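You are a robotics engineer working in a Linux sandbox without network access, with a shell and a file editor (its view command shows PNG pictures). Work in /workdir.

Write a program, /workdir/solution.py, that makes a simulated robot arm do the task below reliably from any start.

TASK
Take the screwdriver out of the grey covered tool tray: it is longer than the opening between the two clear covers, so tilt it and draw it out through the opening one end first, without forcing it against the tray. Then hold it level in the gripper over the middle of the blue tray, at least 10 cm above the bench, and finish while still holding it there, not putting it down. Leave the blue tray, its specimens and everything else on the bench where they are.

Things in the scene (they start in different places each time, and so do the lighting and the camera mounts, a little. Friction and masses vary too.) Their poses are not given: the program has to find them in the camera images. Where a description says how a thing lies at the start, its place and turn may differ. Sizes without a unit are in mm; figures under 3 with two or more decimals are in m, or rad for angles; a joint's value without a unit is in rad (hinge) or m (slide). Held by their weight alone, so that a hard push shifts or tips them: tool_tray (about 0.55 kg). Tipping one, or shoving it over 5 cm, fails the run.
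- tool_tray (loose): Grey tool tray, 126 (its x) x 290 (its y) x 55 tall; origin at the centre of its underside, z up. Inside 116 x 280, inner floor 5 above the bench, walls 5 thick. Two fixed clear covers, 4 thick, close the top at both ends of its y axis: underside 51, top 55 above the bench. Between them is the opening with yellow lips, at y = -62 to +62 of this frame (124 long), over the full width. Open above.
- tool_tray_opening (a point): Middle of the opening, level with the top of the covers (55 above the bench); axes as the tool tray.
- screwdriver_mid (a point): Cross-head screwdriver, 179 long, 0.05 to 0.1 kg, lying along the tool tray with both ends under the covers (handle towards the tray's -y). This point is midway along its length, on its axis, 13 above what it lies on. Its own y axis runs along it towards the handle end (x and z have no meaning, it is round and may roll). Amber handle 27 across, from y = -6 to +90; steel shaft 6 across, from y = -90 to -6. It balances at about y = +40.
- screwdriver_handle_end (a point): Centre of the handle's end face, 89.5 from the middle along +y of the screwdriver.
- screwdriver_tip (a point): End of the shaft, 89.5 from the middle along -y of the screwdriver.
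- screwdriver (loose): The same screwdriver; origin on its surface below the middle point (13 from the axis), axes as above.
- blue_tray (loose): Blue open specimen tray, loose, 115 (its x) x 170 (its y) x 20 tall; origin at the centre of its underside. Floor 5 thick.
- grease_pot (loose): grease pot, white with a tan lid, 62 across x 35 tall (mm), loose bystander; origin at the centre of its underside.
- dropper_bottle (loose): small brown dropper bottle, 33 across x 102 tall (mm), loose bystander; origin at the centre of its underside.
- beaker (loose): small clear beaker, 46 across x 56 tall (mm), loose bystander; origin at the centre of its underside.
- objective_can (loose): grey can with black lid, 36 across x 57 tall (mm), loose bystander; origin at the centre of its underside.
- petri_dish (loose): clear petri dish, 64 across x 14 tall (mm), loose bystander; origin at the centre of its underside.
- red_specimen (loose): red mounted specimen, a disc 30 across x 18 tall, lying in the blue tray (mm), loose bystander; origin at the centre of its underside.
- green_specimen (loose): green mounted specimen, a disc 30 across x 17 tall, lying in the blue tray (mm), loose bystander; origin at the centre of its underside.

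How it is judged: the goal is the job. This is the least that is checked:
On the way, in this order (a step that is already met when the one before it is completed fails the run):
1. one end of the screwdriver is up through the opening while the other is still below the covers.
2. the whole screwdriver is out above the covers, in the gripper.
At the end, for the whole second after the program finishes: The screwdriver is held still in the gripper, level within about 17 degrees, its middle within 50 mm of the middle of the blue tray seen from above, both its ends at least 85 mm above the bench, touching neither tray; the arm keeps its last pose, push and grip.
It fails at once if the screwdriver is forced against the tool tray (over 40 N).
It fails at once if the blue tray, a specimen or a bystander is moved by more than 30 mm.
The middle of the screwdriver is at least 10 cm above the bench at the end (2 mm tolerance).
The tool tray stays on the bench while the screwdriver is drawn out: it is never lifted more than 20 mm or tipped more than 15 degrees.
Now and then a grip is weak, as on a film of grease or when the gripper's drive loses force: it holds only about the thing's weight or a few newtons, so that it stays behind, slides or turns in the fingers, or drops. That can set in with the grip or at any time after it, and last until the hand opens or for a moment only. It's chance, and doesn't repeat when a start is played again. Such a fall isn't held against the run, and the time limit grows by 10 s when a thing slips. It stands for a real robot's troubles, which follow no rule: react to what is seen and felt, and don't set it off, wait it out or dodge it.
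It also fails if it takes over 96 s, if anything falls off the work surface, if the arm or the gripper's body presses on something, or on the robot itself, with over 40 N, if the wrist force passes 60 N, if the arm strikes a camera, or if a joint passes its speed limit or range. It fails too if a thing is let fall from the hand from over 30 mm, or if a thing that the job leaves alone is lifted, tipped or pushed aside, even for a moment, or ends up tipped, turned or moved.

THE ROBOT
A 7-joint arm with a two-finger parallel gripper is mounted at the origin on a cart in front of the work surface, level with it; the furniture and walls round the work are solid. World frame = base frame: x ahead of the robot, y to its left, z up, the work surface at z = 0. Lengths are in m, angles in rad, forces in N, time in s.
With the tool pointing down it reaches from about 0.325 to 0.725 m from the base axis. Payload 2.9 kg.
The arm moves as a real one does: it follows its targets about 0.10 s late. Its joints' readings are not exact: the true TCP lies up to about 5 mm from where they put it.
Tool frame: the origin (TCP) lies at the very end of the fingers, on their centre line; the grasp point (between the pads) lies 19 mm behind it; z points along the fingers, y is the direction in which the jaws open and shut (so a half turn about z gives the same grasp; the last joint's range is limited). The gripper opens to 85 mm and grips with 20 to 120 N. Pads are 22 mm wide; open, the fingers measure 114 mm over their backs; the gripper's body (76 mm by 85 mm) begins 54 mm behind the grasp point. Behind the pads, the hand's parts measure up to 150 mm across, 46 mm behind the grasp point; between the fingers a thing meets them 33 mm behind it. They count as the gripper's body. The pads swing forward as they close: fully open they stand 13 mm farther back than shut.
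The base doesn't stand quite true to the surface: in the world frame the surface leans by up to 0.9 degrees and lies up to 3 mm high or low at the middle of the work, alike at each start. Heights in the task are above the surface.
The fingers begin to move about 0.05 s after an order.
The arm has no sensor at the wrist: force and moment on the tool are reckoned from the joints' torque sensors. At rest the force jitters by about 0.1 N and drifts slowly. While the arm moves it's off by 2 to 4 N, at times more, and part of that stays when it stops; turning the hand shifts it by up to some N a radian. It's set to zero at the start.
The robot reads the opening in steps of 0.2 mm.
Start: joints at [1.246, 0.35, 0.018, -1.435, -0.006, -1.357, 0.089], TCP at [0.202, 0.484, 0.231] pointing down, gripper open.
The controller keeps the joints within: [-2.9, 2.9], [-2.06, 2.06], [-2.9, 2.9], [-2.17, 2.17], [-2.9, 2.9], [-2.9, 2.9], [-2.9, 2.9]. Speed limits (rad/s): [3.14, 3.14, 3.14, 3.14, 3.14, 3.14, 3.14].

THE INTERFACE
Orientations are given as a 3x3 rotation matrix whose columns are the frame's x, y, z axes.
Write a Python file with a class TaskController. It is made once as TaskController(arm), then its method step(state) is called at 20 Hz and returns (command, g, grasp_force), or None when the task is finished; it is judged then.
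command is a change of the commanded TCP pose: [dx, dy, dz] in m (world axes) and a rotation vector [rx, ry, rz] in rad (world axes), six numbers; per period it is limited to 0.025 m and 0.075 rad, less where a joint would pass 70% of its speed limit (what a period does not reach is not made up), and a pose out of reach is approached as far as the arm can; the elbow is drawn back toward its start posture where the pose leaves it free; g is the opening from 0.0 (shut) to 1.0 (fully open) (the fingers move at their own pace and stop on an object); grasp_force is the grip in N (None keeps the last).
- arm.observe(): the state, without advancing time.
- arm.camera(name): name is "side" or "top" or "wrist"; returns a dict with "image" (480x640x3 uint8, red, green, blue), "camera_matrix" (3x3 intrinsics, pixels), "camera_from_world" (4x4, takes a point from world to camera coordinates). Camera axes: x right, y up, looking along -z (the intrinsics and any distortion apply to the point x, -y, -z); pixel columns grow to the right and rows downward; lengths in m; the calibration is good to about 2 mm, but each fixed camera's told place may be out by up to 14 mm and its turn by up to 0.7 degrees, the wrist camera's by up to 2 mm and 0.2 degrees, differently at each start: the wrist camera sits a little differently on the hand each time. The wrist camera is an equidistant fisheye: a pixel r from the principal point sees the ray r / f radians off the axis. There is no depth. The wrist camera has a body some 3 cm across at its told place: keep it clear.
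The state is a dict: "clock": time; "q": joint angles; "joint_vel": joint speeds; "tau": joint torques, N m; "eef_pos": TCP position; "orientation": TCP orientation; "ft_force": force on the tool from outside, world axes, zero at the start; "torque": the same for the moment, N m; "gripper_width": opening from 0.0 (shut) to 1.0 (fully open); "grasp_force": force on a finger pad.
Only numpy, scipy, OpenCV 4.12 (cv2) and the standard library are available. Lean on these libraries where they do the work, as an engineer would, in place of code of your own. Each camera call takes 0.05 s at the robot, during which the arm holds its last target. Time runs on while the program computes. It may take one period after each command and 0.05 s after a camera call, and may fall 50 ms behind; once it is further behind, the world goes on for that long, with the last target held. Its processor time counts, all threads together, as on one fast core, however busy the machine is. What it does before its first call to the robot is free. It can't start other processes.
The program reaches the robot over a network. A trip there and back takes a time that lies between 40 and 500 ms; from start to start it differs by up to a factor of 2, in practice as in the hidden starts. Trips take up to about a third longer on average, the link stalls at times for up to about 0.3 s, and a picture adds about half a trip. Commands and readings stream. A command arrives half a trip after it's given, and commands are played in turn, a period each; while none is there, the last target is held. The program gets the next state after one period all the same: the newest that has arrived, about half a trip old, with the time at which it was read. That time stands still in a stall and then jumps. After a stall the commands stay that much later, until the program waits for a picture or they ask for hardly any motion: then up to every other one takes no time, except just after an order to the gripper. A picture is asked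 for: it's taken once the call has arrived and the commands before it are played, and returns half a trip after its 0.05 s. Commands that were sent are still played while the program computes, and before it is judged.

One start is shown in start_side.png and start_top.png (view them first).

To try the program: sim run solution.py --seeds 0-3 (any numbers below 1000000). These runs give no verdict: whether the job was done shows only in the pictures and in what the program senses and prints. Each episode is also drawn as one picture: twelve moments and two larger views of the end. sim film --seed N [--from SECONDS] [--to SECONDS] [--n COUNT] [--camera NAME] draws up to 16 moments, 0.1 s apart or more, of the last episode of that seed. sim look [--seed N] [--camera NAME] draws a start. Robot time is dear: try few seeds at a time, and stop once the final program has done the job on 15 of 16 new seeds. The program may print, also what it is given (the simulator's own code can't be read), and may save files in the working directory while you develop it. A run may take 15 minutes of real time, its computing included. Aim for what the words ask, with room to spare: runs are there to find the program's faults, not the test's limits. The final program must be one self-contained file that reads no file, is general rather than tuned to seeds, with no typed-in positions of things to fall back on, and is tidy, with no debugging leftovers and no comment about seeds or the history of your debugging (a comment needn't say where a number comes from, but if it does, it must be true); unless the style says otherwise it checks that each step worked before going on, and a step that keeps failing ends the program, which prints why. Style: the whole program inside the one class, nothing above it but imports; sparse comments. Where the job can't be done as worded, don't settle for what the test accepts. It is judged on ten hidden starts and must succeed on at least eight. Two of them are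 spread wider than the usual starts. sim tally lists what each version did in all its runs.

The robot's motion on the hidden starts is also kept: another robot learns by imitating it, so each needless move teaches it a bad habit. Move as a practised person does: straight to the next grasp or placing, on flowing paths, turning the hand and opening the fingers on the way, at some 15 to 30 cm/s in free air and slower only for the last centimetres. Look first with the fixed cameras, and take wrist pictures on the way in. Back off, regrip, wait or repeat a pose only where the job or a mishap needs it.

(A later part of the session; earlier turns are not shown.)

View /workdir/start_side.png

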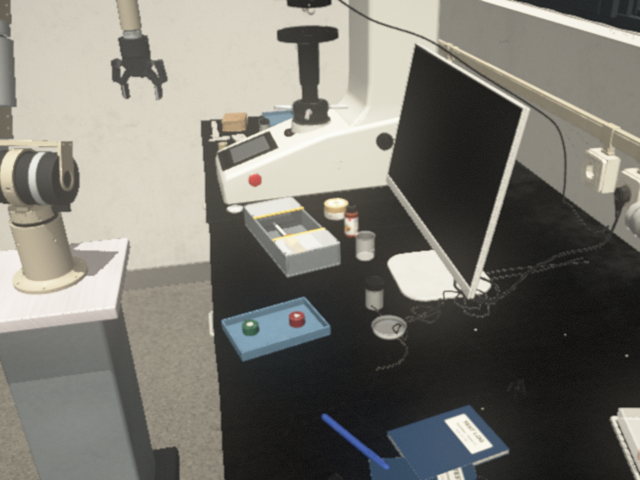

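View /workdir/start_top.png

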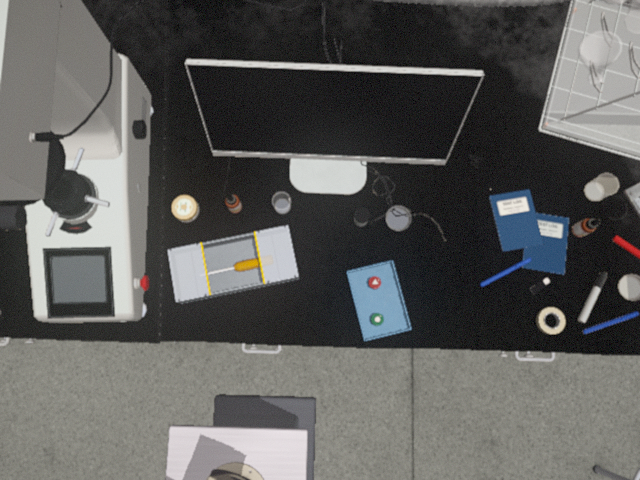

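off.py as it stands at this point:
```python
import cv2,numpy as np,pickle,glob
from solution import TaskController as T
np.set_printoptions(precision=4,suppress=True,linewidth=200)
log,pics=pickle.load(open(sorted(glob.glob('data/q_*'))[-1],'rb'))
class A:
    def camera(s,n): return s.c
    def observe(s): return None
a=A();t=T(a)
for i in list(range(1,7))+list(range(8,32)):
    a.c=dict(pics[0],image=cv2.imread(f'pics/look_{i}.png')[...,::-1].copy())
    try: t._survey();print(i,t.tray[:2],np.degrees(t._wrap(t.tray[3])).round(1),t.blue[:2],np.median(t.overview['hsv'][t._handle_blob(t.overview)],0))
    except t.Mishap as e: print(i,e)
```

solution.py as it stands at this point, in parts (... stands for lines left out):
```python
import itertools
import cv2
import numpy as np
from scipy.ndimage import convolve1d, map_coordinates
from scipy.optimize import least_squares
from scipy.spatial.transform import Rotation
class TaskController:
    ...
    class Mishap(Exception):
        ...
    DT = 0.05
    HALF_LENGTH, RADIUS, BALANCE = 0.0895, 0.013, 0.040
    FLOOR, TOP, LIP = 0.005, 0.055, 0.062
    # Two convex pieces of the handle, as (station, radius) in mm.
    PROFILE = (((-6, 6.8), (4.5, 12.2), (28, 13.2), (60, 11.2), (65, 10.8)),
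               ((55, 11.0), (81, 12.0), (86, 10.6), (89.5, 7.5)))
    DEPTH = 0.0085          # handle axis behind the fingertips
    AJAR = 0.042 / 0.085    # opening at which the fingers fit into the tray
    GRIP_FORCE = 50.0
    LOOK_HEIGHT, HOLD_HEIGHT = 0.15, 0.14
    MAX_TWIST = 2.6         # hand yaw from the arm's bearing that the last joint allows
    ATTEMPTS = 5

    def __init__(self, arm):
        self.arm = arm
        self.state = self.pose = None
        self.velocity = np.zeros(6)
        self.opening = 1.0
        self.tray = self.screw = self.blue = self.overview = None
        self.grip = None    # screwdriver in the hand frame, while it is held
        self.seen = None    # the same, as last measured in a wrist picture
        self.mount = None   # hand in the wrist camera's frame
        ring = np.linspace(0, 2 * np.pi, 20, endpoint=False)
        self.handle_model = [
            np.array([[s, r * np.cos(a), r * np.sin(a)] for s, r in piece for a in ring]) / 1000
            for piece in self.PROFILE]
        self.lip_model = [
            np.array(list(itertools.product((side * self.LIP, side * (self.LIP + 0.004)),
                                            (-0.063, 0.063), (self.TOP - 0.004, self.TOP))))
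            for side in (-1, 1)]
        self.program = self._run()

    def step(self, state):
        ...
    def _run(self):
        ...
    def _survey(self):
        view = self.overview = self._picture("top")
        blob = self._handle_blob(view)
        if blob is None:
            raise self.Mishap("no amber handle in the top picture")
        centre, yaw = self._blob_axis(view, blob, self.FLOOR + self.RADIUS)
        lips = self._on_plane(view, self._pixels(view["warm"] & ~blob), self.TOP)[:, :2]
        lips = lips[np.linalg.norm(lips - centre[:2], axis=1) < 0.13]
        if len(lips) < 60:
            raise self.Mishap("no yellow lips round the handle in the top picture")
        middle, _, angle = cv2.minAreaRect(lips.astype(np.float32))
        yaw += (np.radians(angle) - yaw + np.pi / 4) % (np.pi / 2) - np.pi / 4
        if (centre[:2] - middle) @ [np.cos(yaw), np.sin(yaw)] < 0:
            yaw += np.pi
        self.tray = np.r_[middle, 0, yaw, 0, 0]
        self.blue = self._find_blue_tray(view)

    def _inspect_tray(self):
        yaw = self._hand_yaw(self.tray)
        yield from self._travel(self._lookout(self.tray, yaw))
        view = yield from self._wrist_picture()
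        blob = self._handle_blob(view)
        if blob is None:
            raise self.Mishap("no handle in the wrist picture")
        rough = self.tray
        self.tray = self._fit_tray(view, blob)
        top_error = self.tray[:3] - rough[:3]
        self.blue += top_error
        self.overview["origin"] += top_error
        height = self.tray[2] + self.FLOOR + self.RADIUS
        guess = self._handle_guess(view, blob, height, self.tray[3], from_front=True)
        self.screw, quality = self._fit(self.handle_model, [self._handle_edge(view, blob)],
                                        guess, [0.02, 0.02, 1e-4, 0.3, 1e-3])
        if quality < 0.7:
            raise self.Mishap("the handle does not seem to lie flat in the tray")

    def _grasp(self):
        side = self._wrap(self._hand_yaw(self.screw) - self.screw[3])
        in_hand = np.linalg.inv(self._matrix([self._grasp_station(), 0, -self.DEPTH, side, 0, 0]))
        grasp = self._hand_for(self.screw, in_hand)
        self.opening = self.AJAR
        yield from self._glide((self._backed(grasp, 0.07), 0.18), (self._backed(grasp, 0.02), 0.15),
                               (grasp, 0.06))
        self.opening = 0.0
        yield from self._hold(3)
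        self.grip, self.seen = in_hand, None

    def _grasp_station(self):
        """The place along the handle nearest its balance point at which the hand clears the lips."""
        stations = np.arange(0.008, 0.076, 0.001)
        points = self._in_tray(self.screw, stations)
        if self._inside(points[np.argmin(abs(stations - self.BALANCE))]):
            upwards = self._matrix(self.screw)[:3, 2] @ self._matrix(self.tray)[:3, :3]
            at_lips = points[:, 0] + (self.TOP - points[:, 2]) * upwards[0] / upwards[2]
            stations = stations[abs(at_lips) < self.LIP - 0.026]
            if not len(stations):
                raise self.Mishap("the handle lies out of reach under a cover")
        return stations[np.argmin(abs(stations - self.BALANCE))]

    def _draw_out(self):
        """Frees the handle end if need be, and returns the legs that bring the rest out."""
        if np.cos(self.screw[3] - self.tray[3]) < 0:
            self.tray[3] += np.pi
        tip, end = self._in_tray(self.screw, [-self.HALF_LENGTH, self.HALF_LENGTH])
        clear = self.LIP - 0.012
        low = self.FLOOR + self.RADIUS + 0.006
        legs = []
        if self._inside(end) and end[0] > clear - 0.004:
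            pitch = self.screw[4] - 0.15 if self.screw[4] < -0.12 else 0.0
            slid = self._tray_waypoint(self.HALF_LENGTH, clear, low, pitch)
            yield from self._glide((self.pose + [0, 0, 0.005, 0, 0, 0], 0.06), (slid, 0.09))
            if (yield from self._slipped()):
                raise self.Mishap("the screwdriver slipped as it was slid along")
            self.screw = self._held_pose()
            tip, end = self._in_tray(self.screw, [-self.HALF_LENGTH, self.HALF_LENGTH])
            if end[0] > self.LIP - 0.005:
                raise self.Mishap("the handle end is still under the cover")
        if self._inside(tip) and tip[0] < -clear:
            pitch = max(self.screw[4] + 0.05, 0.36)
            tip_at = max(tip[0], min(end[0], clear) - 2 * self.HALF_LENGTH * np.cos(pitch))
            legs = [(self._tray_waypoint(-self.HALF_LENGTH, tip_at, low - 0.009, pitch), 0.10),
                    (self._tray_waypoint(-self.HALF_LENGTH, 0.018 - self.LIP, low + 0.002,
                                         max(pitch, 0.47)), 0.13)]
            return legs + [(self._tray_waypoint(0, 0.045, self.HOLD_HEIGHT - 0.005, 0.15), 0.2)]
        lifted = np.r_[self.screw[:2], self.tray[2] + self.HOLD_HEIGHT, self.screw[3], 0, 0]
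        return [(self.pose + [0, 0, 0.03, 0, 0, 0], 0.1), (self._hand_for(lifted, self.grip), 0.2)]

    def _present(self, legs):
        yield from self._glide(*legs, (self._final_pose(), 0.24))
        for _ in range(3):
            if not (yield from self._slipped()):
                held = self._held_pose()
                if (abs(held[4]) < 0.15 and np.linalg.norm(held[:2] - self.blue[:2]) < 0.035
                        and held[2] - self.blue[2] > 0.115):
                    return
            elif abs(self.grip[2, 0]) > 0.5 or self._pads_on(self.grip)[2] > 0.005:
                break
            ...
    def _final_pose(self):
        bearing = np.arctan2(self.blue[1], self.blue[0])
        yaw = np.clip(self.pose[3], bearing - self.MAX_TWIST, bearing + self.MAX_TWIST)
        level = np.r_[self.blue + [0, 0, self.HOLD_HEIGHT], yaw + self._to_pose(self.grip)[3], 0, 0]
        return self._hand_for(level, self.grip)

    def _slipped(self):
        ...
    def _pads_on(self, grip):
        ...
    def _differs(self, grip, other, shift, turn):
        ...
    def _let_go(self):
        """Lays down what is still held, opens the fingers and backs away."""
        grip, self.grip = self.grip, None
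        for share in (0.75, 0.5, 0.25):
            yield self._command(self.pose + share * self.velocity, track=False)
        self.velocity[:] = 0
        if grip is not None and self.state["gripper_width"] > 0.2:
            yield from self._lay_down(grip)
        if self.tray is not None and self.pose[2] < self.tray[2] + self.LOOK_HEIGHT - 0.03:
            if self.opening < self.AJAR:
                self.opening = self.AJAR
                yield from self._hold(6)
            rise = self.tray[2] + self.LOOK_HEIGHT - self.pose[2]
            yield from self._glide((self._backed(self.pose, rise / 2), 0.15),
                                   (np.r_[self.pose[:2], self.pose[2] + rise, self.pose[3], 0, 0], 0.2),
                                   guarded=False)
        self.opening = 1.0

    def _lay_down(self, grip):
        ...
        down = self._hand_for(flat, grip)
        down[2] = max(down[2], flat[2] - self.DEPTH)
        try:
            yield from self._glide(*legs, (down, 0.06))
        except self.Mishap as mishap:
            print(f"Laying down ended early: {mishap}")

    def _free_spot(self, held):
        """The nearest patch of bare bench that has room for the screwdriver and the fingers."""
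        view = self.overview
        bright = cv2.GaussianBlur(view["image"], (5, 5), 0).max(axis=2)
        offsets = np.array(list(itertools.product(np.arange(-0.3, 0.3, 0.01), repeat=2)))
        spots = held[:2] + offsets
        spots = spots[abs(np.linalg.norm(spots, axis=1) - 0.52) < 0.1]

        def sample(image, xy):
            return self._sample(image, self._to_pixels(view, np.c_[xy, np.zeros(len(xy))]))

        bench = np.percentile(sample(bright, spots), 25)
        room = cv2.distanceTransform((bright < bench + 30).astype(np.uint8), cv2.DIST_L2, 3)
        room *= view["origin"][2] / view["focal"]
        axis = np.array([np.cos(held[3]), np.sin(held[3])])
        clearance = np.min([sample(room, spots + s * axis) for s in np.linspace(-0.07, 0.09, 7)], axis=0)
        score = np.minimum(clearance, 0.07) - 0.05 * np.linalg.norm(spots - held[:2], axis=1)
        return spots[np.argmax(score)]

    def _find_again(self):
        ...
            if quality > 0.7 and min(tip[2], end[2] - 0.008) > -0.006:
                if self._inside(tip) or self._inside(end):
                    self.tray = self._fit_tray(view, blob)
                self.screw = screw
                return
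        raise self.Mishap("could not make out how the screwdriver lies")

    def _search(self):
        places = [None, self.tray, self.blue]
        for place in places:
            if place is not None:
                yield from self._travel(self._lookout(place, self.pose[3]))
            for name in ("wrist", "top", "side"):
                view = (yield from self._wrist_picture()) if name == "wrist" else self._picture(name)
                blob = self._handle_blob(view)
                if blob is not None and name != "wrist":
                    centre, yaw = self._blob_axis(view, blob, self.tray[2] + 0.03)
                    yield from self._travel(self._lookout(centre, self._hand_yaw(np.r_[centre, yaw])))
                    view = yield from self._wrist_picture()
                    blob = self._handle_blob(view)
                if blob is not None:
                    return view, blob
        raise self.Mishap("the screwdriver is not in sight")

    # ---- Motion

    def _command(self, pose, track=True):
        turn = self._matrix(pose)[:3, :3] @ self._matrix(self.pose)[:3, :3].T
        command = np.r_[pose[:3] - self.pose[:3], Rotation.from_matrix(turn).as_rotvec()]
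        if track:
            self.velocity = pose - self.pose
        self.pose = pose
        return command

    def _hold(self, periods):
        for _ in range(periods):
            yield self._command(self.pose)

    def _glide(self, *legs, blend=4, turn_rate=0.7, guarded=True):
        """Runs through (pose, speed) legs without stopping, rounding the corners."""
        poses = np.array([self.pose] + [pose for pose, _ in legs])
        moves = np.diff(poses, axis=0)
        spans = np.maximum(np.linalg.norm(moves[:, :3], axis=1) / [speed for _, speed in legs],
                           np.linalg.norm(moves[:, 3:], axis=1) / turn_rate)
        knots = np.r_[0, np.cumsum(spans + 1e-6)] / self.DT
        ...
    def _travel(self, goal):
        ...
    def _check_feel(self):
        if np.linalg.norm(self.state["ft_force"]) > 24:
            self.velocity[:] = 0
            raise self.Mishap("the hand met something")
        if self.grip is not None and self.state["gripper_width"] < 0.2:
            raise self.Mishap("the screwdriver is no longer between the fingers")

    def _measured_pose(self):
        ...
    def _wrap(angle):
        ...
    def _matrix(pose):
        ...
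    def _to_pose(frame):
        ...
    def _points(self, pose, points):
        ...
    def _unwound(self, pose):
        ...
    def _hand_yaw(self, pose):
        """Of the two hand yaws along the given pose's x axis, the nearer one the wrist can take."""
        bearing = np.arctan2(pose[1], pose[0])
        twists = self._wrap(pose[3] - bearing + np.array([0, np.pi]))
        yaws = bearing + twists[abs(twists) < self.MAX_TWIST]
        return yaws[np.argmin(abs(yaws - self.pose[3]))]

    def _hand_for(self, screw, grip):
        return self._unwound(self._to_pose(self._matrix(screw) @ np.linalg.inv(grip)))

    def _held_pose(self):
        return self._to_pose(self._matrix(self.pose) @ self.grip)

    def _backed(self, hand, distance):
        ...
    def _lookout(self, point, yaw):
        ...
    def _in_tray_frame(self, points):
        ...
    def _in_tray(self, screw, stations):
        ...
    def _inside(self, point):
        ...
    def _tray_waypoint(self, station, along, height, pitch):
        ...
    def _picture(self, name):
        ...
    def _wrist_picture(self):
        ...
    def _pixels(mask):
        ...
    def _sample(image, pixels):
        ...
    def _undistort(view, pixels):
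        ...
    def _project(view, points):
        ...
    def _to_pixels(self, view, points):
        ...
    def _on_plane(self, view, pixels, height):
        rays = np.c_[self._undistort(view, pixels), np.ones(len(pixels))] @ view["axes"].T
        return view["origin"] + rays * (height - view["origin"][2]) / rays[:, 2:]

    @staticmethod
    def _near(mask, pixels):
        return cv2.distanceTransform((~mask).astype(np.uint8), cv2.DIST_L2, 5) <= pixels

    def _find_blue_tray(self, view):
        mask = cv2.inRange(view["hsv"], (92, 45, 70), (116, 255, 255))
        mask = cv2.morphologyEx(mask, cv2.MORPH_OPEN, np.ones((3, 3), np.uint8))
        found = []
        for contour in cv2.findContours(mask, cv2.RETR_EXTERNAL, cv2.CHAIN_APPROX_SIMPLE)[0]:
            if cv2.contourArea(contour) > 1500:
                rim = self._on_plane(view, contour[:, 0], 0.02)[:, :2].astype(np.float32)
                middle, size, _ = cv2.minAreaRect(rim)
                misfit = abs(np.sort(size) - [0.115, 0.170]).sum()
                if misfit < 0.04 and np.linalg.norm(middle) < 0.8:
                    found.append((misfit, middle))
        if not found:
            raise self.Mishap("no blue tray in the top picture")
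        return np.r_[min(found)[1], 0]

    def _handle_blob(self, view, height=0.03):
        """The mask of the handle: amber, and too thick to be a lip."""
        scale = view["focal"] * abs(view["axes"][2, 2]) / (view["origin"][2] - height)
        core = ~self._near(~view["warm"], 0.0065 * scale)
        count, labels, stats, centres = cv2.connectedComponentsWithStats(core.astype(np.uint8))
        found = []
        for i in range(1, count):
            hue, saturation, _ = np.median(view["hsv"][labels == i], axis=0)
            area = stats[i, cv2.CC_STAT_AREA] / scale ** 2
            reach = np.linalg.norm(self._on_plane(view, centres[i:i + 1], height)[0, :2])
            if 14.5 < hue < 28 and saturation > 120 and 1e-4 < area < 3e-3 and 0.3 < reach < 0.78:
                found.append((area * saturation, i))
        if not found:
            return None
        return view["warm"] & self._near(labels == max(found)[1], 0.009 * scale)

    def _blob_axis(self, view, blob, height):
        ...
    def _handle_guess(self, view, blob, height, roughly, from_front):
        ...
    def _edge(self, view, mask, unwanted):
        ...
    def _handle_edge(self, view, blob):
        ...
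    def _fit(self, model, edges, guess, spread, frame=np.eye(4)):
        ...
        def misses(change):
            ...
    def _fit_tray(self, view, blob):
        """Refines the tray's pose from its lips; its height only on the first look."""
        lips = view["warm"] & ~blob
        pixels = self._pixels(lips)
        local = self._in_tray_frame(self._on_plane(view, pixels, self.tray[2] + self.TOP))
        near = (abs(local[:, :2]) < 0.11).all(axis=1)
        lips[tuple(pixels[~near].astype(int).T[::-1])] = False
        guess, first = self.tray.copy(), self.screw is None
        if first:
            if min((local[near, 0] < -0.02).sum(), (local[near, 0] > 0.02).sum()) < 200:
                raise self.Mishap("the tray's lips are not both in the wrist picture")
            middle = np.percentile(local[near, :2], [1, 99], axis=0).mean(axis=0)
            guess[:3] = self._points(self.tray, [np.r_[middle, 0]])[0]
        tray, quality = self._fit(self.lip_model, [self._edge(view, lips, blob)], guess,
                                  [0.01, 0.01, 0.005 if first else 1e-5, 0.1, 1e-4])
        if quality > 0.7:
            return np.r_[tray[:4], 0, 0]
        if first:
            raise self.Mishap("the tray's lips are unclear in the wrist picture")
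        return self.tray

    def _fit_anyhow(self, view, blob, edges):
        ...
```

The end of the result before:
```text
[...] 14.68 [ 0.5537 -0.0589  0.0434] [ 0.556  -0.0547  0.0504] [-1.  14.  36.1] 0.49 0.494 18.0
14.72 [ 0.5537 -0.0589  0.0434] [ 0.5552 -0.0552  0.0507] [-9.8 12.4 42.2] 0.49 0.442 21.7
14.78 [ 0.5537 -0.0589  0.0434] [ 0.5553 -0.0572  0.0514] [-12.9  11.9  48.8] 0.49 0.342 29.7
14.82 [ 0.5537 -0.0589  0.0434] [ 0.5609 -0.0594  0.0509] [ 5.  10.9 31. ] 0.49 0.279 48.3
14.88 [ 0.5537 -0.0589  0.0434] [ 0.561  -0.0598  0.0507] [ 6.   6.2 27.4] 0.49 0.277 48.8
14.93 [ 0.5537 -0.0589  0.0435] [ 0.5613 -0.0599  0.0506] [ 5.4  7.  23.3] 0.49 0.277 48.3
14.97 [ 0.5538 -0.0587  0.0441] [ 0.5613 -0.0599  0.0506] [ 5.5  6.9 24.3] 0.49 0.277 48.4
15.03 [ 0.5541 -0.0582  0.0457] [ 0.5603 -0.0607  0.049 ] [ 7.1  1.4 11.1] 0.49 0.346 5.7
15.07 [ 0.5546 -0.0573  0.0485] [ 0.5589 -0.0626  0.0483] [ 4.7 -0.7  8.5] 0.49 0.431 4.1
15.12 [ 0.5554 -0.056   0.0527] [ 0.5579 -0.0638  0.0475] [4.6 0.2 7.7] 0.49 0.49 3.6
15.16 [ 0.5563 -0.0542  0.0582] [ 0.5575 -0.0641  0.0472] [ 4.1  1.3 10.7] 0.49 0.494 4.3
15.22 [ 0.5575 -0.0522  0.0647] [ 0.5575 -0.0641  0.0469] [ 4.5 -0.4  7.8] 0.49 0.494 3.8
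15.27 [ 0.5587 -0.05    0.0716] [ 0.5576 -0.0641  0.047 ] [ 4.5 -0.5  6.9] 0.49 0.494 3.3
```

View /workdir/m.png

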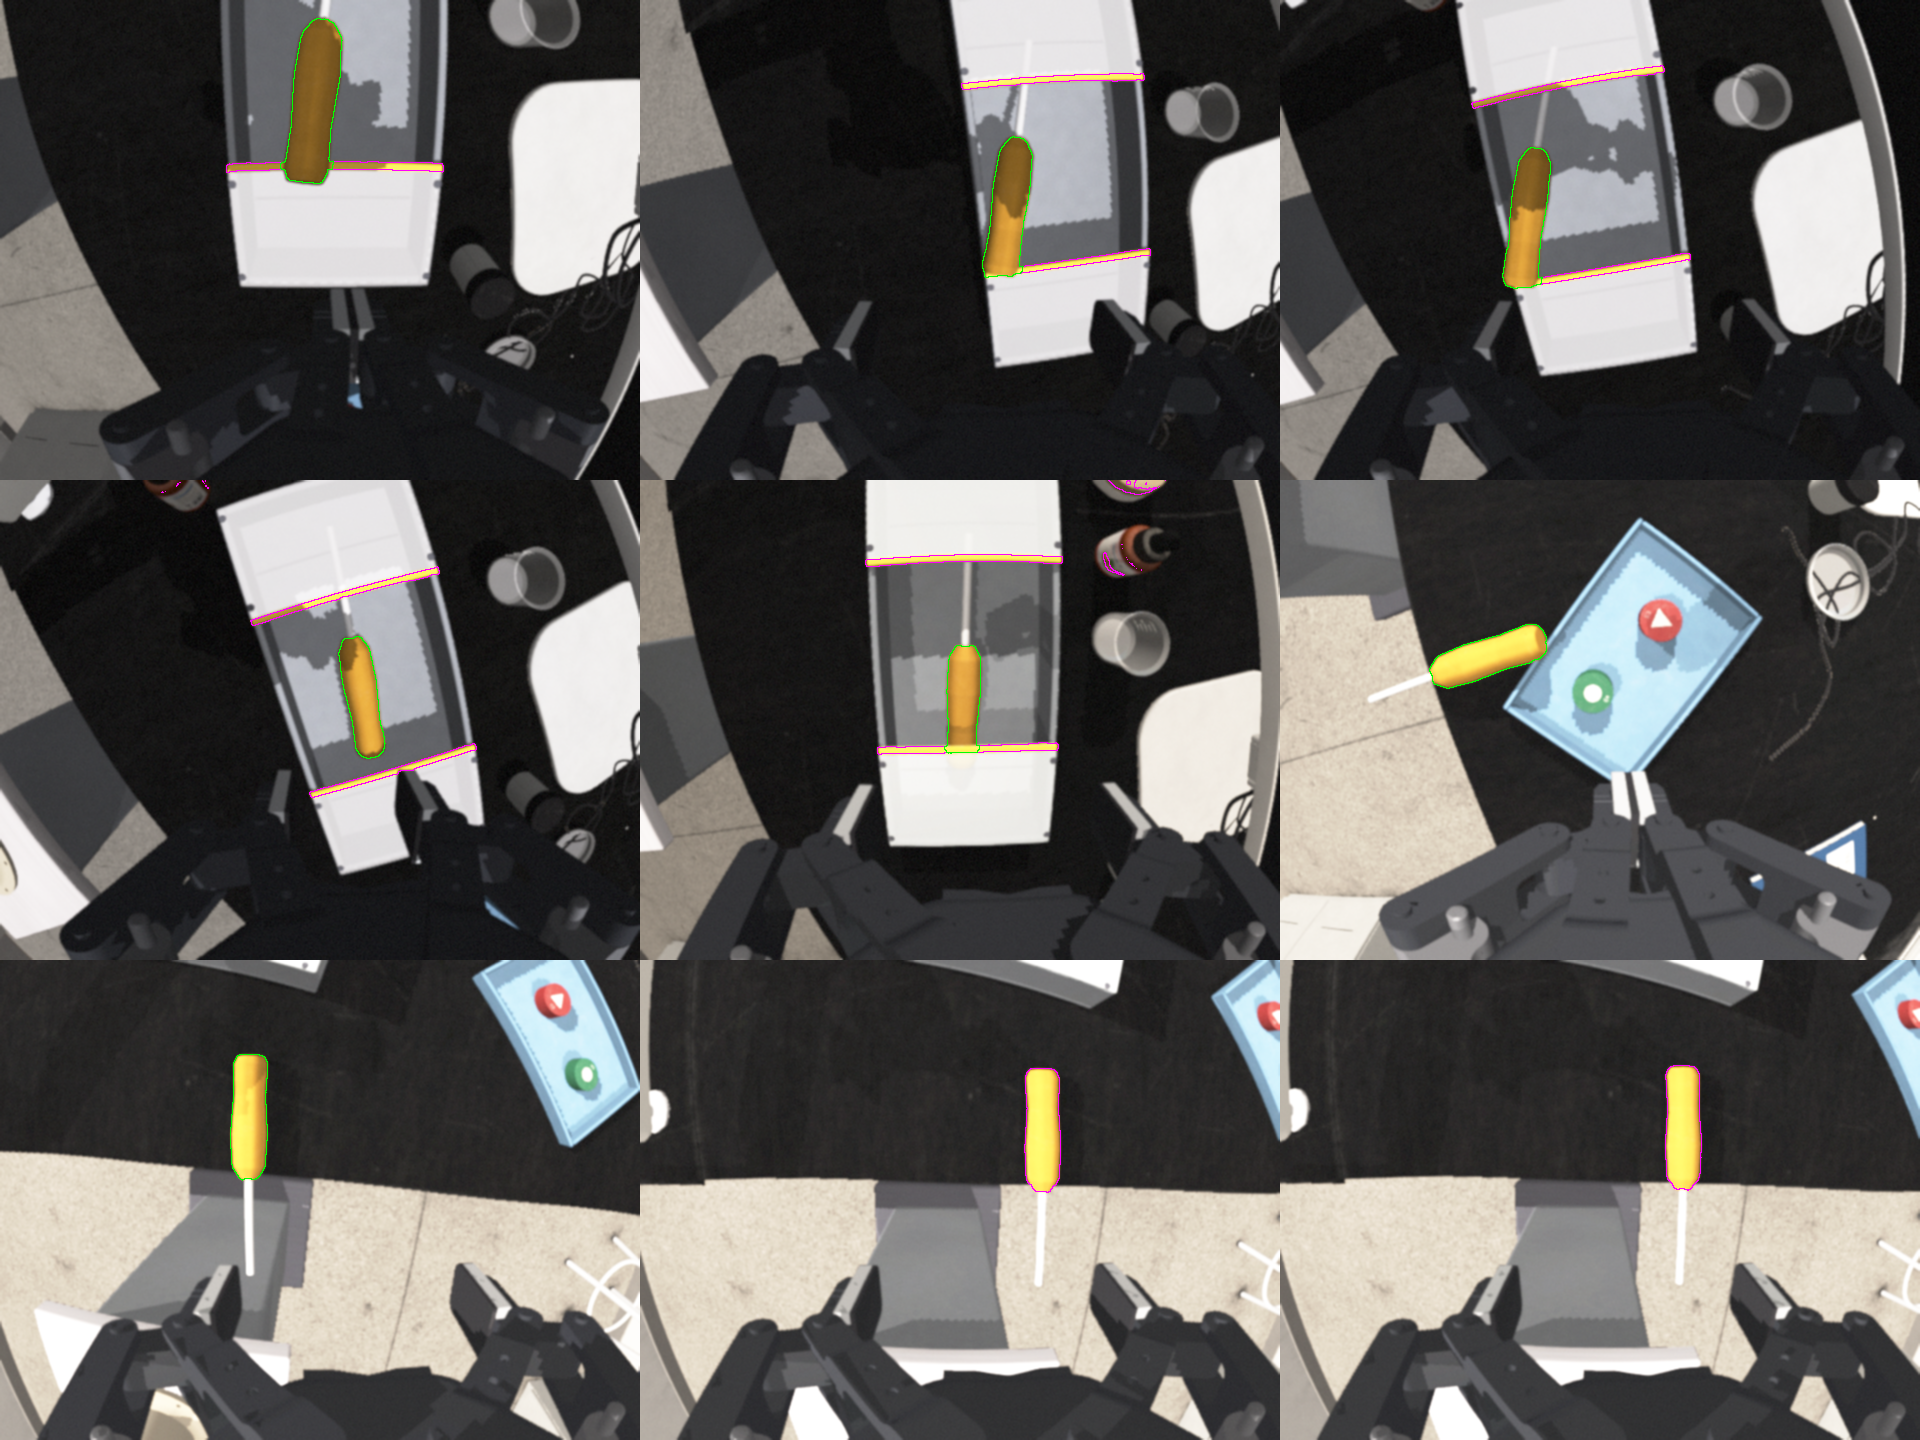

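```bash
cd /workdir; python3 - <<'E'
s=open('solution.py').read()
def rep(a,b):
    global s
    assert s.count(a)==1,a
    s=s.replace(a,b)
def between(a,b,new):
    global s
    s=s[:s.index(a)]+new+s[s.index(b):]
rep("""    GRIP_FORCE = 50.0
""","""    # One finger at that opening, from tip to knuckle, as (half width, outward, up) in mm.
    FINGER = ((11, 12, 0), (11, 21, 2), (11, 29, 2), (11, 30, 14), (13, 36, 26), (13, 42, 38),
              (13, 47, 47), (13, 53, 53), (19.5, 33, 42), (19.5, 23, 42), (19.5, 0, 55))
    GRIP_FORCE, CONTACT_FORCE = 50.0, 24.0
""")
rep("""        self.program = self._run()""","""        outline = np.vstack([np.linspace(a, b, 5) for a, b in zip(self.FINGER, self.FINGER[1:])]) / 1000
        self.finger_model = np.vstack([outline * [along, side, 1] for along in np.linspace(-1, 1, 5)
                                       for side in (-1, 1)])
        self.program = self._run()""")
rep("""        self.grip = None    # screwdriver""","""        self.specimens = np.zeros((0, 3))
        self.grip = None    # screwdriver""")
between("    def _grasp(self):","    def _draw_out",'''    def _grasp(self):
        grasp, in_hand = self._choose_grasp()
        self.opening = self.AJAR
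        yield from self._glide((self._backed(grasp, 0.07), 0.18), (self._backed(grasp, 0.02), 0.15),
                               (grasp, 0.06))
        self.opening = 0.0
        yield from self._hold(3)
        self.grip, self.seen = in_hand, None

    def _choose_grasp(self):
        """The most upright grasp near the balance point for which the fingers have room."""
        side = self._wrap(self._hand_yaw(self.screw) - self.screw[3])
        options = sorted(itertools.product(np.arange(0.010, 0.077, 0.003), np.arange(-4, 5) * 0.15,
                                           (self.DEPTH, 0.005)),
                         key=lambda o: abs(o[0] - self.BALANCE) + 0.15 * abs(o[1]) - 8 * o[2])
        swept = np.vstack([self.finger_model + [0, 0, back] for back in (0, 0.015, 0.03, 0.05)])
        heights, cells = self._height_map()
        for margin in (4, 2):
            grown = cv2.dilate(heights, np.ones((2 * margin + 1, 2 * margin + 1), np.uint8))
            for station, lean, depth in options:
                in_hand = np.linalg.inv(self._matrix([station, 0, -depth, side, 0, 0]))
                grasp = self._hand_for(np.r_[self.screw[:5], lean], in_hand)
                points = self._points(grasp, swept)
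                columns, rows = cells(points).T
                if (points[:, 2] > grown[rows, columns] + 0.0015).all():
                    return grasp, in_hand
        raise self.Mishap("there is no room for the fingers beside the handle")

    def _height_map(self):
        """The heights of what stands round the screwdriver, in 1 mm cells, and their indexer."""
        corner = self.screw[:2] - 0.2
        lowest = self._points(self.screw, [[0.005, 0, 0], [0.08, 0, 0]])[:, 2].min() - self.RADIUS
        floor = min(self.tray[2] + self.FLOOR, lowest)
        heights = np.full((400, 400), floor, np.float32)

        def cells(points):
            return np.round((points[:, :2] - corner) * 1000).astype(np.int32)

        def paint(pose, x, y, height):
            corners = self._points(pose, [[-x, -y, 0], [x, -y, 0], [x, y, 0], [-x, y, 0]])
            cv2.fillConvexPoly(heights, cells(corners), height)

        grid = np.array(list(itertools.product(np.arange(0.002, 0.4, 0.004), repeat=2)))[:, ::-1]
        cluttered = self._room(corner + grid).reshape(100, 100) == 0
        heights[np.kron(cluttered, np.ones((4, 4), bool))] = self.tray[2] + 0.06
        paint(self.tray, 0.175, 0.09, floor)
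        paint(self.blue, 0.11, 0.083, floor)
        paint(self.blue, 0.085, 0.0575, self.blue[2] + 0.02)
        paint(self.blue, 0.080, 0.0525, floor)
        for cell in cells(self.specimens):
            cv2.circle(heights, cell.tolist(), 16, self.blue[2] + 0.023, -1)
        paint(self.tray, 0.145, 0.063, self.tray[2] + self.TOP)
        paint(self.tray, self.LIP, 0.058, floor)
        return heights, cells

''')
rep("self.blue += top_error","self.blue[:3] += top_error")
rep("""        self.tray = np.r_[middle, 0, yaw, 0, 0]
        self.blue = self._find_blue_tray(view)
""","""        self.tray = np.r_[middle, 0, yaw, 0, 0]
        self.blue = self._find_blue_tray(view)
        if self.blue is None:
            raise self.Mishap("no blue tray in the top picture")
""")
rep("np.r_[self.blue + [0, 0, self.HOLD_HEIGHT]","np.r_[self.blue[:3] + [0, 0, self.HOLD_HEIGHT]")
between("    def _find_blue_tray","    def _handle_blob",'''    def _find_blue_tray(self, view):
        mask = cv2.inRange(view["hsv"], (88, 45, 70), (116, 255, 255))
        mask = cv2.morphologyEx(mask, cv2.MORPH_OPEN, np.ones((3, 3), np.uint8))
        found = []
        for contour in cv2.findContours(mask, cv2.RETR_EXTERNAL, cv2.CHAIN_APPROX_SIMPLE)[0]:
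            if cv2.contourArea(contour) > 1500:
                rim = self._on_plane(view, contour[:, 0], self.tray[2] + 0.02)
                middle, size, angle = cv2.minAreaRect(rim[:, :2].astype(np.float32))
                misfit = abs(np.sort(size) - [0.115, 0.170]).sum()
                if misfit < (0.015 if view["fisheye"] else 0.04) and np.linalg.norm(middle) < 0.8:
                    found.append((misfit, middle, np.radians(angle + 90 * (size[1] > size[0]))))
        if not found:
            return None
        _, middle, yaw = min(found)
        return np.r_[middle, self.tray[2], yaw, 0, 0]

    def _find_specimens(self, view):
        hue, saturation, value = np.moveaxis(view["hsv"], 2, 0)
        coloured = (saturation > 80) & (value > 60) & ((hue < 7) | (hue > 168) | ((hue > 55) & (hue < 86)))
        _, _, stats, centres = cv2.connectedComponentsWithStats(coloured.astype(np.uint8))
        centres = centres[1:][stats[1:, cv2.CC_STAT_AREA] > 200]
        points = self._on_plane(view, centres, self.blue[2] + 0.018)
        return points[np.linalg.norm(points[:, :2] - self.blue[:2], axis=1) < 0.1]

''')
between("    def _free_spot","    def _search",'''    def _room(self, spots):
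        """The distance from each spot to the nearest thing on the bench in the first top picture."""
        view = self.overview
        bright = view["hsv"][..., 2]
        things = (bright > np.percentile(bright, 30) + 35).astype(np.uint8)
        things = cv2.morphologyEx(things, cv2.MORPH_OPEN, np.ones((5, 5), np.uint8))
        room = cv2.distanceTransform(1 - things, cv2.DIST_L2, 3) * view["origin"][2] / view["focal"]
        return self._sample(room, self._to_pixels(view, np.c_[spots, np.full(len(spots), 0.02)]))

    def _free_spot(self, held):
        """The nearest patch of bare bench that has room for the screwdriver and the fingers."""
        spots = held[:2] + list(itertools.product(np.arange(-0.3, 0.3, 0.01), repeat=2))
        spots = spots[abs(np.linalg.norm(spots, axis=1) - 0.52) < 0.1]
        axis = np.array([np.cos(held[3]), np.sin(held[3])])
        room = np.min([self._room(spots + s * axis) for s in np.linspace(-0.07, 0.09, 7)], axis=0)
        return spots[np.argmax(np.minimum(room, 0.07) - 0.05 * np.linalg.norm(spots - held[:2], axis=1))]

    def _find_again(self):
        """Finds the screwdriver however it lies, from two wrist pictures taken side by side."""
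        view, blob = yield from self._search()
        edges = [self._handle_edge(view, blob)]
        screw, _ = self._fit_anyhow(view, blob, edges)
        for _ in range(3):
            across = np.array([-np.sin(screw[3]), np.cos(screw[3]), 0])
            handle = self._points(screw, [[self.BALANCE - 0.015, 0, 0]])[0]
            aside = -0.055 * np.sign((view["origin"] - handle) @ across) * across
            yield from self._travel(self._lookout(handle + aside, self._hand_yaw(screw)))
            view = yield from self._wrist_picture()
            blob = self._handle_blob(view)
            if blob is None:
                break
            edges = [edges[-1], self._handle_edge(view, blob)]
            screw, quality = self._fit_anyhow(view, blob, edges)
            tip, end = self._in_tray(screw, [-self.HALF_LENGTH, self.HALF_LENGTH])
            if quality > 0.8 and min(tip[2], end[2] - 0.008) > -0.008:
                self.screw = screw
                self.tray = self._fit_tray(view, blob)
                blue = self._find_blue_tray(view)
                self.blue = self.blue if blue is None else blue
                self.specimens = self._find_specimens(view)
                return
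        raise self.Mishap("could not make out how the screwdriver lies")

''')
between("    def _search","    # ---- Motion",'''    def _search(self):
        for place in (None, self.tray, self.blue):
            if place is not None:
                yield from self._travel(self._lookout(place, self._easy_yaw(place)))
            view, blob = yield from self._handle_at_rest()
            for name in ("top", "side"):
                if blob is None:
                    view = self._picture(name)
                    blob = self._handle_blob(view)
                    if blob is not None:
                        centre, yaw = self._blob_axis(view, blob, self.tray[2] + 0.03)
                        yield from self._travel(self._lookout(centre, self._hand_yaw(np.r_[centre, yaw])))
                        view, blob = yield from self._handle_at_rest()
            if blob is not None:
                return view, blob
        raise self.Mishap("the screwdriver is not in sight")

    def _handle_at_rest(self):
        """A wrist picture and the handle in it, once that has stopped rolling."""
        before = np.full(3, np.inf)
        for _ in range(10):
            view = yield from self._wrist_picture()
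            blob = self._handle_blob(view)
            if blob is None:
                break
            centre, _ = self._blob_axis(view, blob, self.tray[2] + 0.03)
            if np.linalg.norm(centre - before) < 0.001:
                break
            before = centre
            yield from self._hold(4)
        return view, blob

''')
rep("""        bearing = np.arctan2(self.blue[1], self.blue[0])
        yaw = np.clip(self.pose[3], bearing - self.MAX_TWIST, bearing + self.MAX_TWIST)
        level = np.r_[self.blue[:3] + [0, 0, self.HOLD_HEIGHT], yaw + self._to_pose(self.grip)[3], 0, 0]
        return self._hand_for(level, self.grip)
""","""        yaw = self._easy_yaw(self.blue) + self._to_pose(self.grip)[3]
        return self._hand_for(np.r_[self.blue[:3] + [0, 0, self.HOLD_HEIGHT], yaw, 0, 0], self.grip)
""")
rep("""    def _hand_for(self""","""    def _easy_yaw(self, point):
        \"\"\"The present hand yaw, or the nearest one the wrist can take at the point.\"\"\"
        bearing = np.arctan2(point[1], point[0])
        return np.clip(self.pose[3], bearing - self.MAX_TWIST, bearing + self.MAX_TWIST)

    def _hand_for(self""")
rep("14.5 < hue < 28 and saturation > 120","14.5 < hue < 33 and saturation > 115")
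rep("""            if min((local[near, 0] < -0.02).sum(), (local[near, 0] > 0.02).sum()) < 200:
                raise self.Mishap("the tray's lips are not both in the wrist picture")
            middle = np.percentile(local[near, :2], [1, 99], axis=0).mean(axis=0)
""","""            each = [local[near & (side * local[:, 0] > 0.02), :2] for side in (-1, 1)]
            if min(map(len, each)) < 200:
                raise self.Mishap("the tray's lips are not both in the wrist picture")
            middle = np.mean([np.median(lip, axis=0) for lip in each], axis=0)
""")
rep("""        for share in (0.75, 0.5, 0.25):
            yield self._command(self.pose + share * self.velocity, track=False)
        self.velocity[:] = 0
""","""        if np.linalg.norm(self.state["ft_force"]) > self.CONTACT_FORCE:
            yield from self._glide((self._measured_pose(), 0.15), blend=1, guarded=False)
        for _ in range(4):
            yield self._command(self.pose + 0.6 * self.velocity)
""")
rep("""    def _command(self, pose, track=True):""","""    def _command(self, pose):""")
rep("""        if track:
            self.velocity = pose - self.pose
        self.pose = pose
""","""        self.pose, self.velocity = pose, pose - self.pose
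""")
rep("""> 24:
            self.velocity[:] = 0
""","""> self.CONTACT_FORCE:
""")
open('solution.py','w').write(s)
E
python3 off.py | wc -l; python3 off.py | grep -v '\]$'
cat > rep.py <<'E'
exec(open('show.py').read())
import time
def drain(g):
    try:
        while 1: next(g)
    except StopIteration as e: return e.value
o=[]
for f in F:
    log,pics,notes=pickle.load(open(f,'rb'));t=T(a);t.state=log[0][0];t.pose=t._measured_pose()
    a.c=pics[0];t._survey();a.c=pics[1];r=t.tray.copy();drain(t._inspect_tray())
    t0=time.process_time();g,h=t._choose_grasp()
    print(t.tray[:4],'in tray',t._in_tray(t.screw,[h[0,3]])[0]*1e3,'station',h[0,3].round(3),'depth',h[2,3].round(4),'roll',g[5].round(2),'%dms'%((time.process_time()-t0)*1e3))
log,pics,notes=pickle.load(open(F[-3],'rb'));t=T(a);t.state=log[0][0];t.pose=t._measured_pose()
a.c=pics[0];t._survey();a.c=pics[1];drain(t._inspect_tray())
t.screw=np.array([0.5735,-0.0236,0.0377,4.2029,0.3489,0]);t0=time.process_time();print(t._choose_grasp(),time.process_time()-t0)
hm=t._height_map()[0]
v=view(pics[7]);b=t._handle_blob(v);x=t._fit_tray(v,b);print(x)
c=pickle.load(open(sorted(glob.glob('data/q_*'))[-1],'rb'))[1][4];w=view(c);P=t.finger_model+np.sign(t.finger_model)*[0,.0045,0]
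uv=t._to_pixels(w,t._points(t._measured_pose(),P));im=cv2.resize(w['image'][220:320,220:320,::-1],None,fx=8,fy=8,interpolation=cv2.INTER_CUBIC);im=(255*(im/255)**.5).astype(np.uint8)
for p in ((uv-220+.5)*8).astype(int): cv2.circle(im,p.tolist(),1,(0,0,255),-1)
cv2.imwrite('m.png',np.hstack([im,cv2.resize(np.dstack([np.clip(hm*4000,0,255).astype(np.uint8)]*3),(800,800))]))
E
python3 rep.py
```

View /workdir/m.png

```text
30
[ 0.4717 -0.1024  0.0007  4.4529] in tray [36.1621  6.911  18.0164] station 0.04 depth 0.0085 roll 0.0 11ms
[ 0.4419 -0.0115  0.0011  4.4922] in tray [37.3389  1.7031 17.9682] station 0.037 depth 0.0085 roll 0.0 10ms
[ 0.4949 -0.1115 -0.0006  4.4893] in tray [34.7611  0.1419 17.9773] station 0.04 depth 0.0085 roll -0.0 8ms
[ 0.4433 -0.3593 -0.0011  4.7685] in tray [36.8519 -4.7664 18.0077] station 0.034 depth 0.0085 roll -0.0 10ms
[ 0.4717 -0.1024  0.0007  4.4529] in tray [36.1621  6.911  18.0164] station 0.04 depth 0.0085 roll 0.0 9ms
[ 0.4433 -0.3593 -0.0011  4.7685] in tray [36.8519 -4.7664 18.0077] station 0.034 depth 0.0085 roll -0.0 10ms
[0.4396 0.0534 0.0039 4.6525] in tray [36.4266 -6.2864 17.9813] station 0.028 depth 0.0085 roll 0.0 11ms
[ 0.4341 -0.2473 -0.0015  4.6014] in tray [35.589   5.843  17.9722] station 0.037 depth 0.0085 roll 0.0 9ms
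[ 0.5193 -0.0045  0.001   4.5272] in tray [35.5209  5.7734 17.9927] station 0.04 depth 0.0085 roll 0.0 10ms
[ 0.5403 -0.3548 -0.0004  4.5419] in tray [34.1291  3.101  17.9814] station 0.025 depth 0.0085 roll 0.0 12ms
[ 0.5179 -0.0411  0.0005  4.4583] in tray [34.0435  2.228  17.9984] station 0.031 depth 0.0085 roll -0.0 10ms
[ 0.5277 -0.2698  0.0001  4.5889] in tray [35.1382  4.3809 17.9938] station 0.031 depth 0.0085 roll 0.0 12ms
[ 0.5572 -0.3035 -0.0007  4.9232] in tray [36.7982  1.9147 17.9899] station 0.04 depth 0.0085 roll 0.0 9ms
[ 0.4773 -0.0922  0.002   4.4666] in tray [36.6558  5.9691 17.9744] station 0.04 depth 0.0085 roll 0.0 9ms
[ 0.5742 -0.3029  0.0006  4.6356] in tray [37.1054  2.3143 17.9944] station 0.031 depth 0.0085 roll -0.0 9ms
[ 0.4483 -0.0614  0.0025  4.6453] in tray [21.315  -6.6659 17.9908] station 0.016 depth 0.0085 roll -0.0 12ms
[ 0.5578 -0.3085  0.0001  4.4868] in tray [35.3078 -2.8947 18.0013] station 0.031 depth 0.0085 roll -0.0 9ms
[ 0.5389 -0.3545 -0.0019  4.475 ] in tray [33.9727  4.5756 17.9843] station 0.04 depth 0.0085 roll 0.0 8ms
[ 0.4525 -0.3546 -0.0012  4.7353] in tray [38.5479 -1.4583 18.0036] station 0.04 depth 0.0085 roll 0.0 8ms
[ 0.5992 -0.0495  0.0023  4.4915] in tray [34.4155  3.9869 17.9777] station 0.028 depth 0.0085 roll 0.0 9ms
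[ 0.4319 -0.2826 -0.0017  4.8093] in tray [36.2235  0.5905 17.9876] station 0.037 depth 0.0085 roll 0.0 8ms
[ 0.583  -0.0195  0.0032  4.505 ] in tray [36.0221 -2.4325 17.9779] station 0.034 depth 0.0085 roll -0.0 9ms
Traceback (most recent call last):
  File "/workdir/rep.py", line 15, in <module>
    t.screw=np.array([0.5735,-0.0236,0.0377,4.2029,0.3489,0]);t0=time.process_time();print(t._choose_grasp(),time.process_time()-t0)
                                                                                           ~~~~~~~~~~~~~~~^^
  File "/workdir/solution.py", line 150, in _choose_grasp
    raise self.Mishap("there is no room for the fingers beside the handle")
solution.TaskController.Mishap: there is no room for the fingers beside the handle
```

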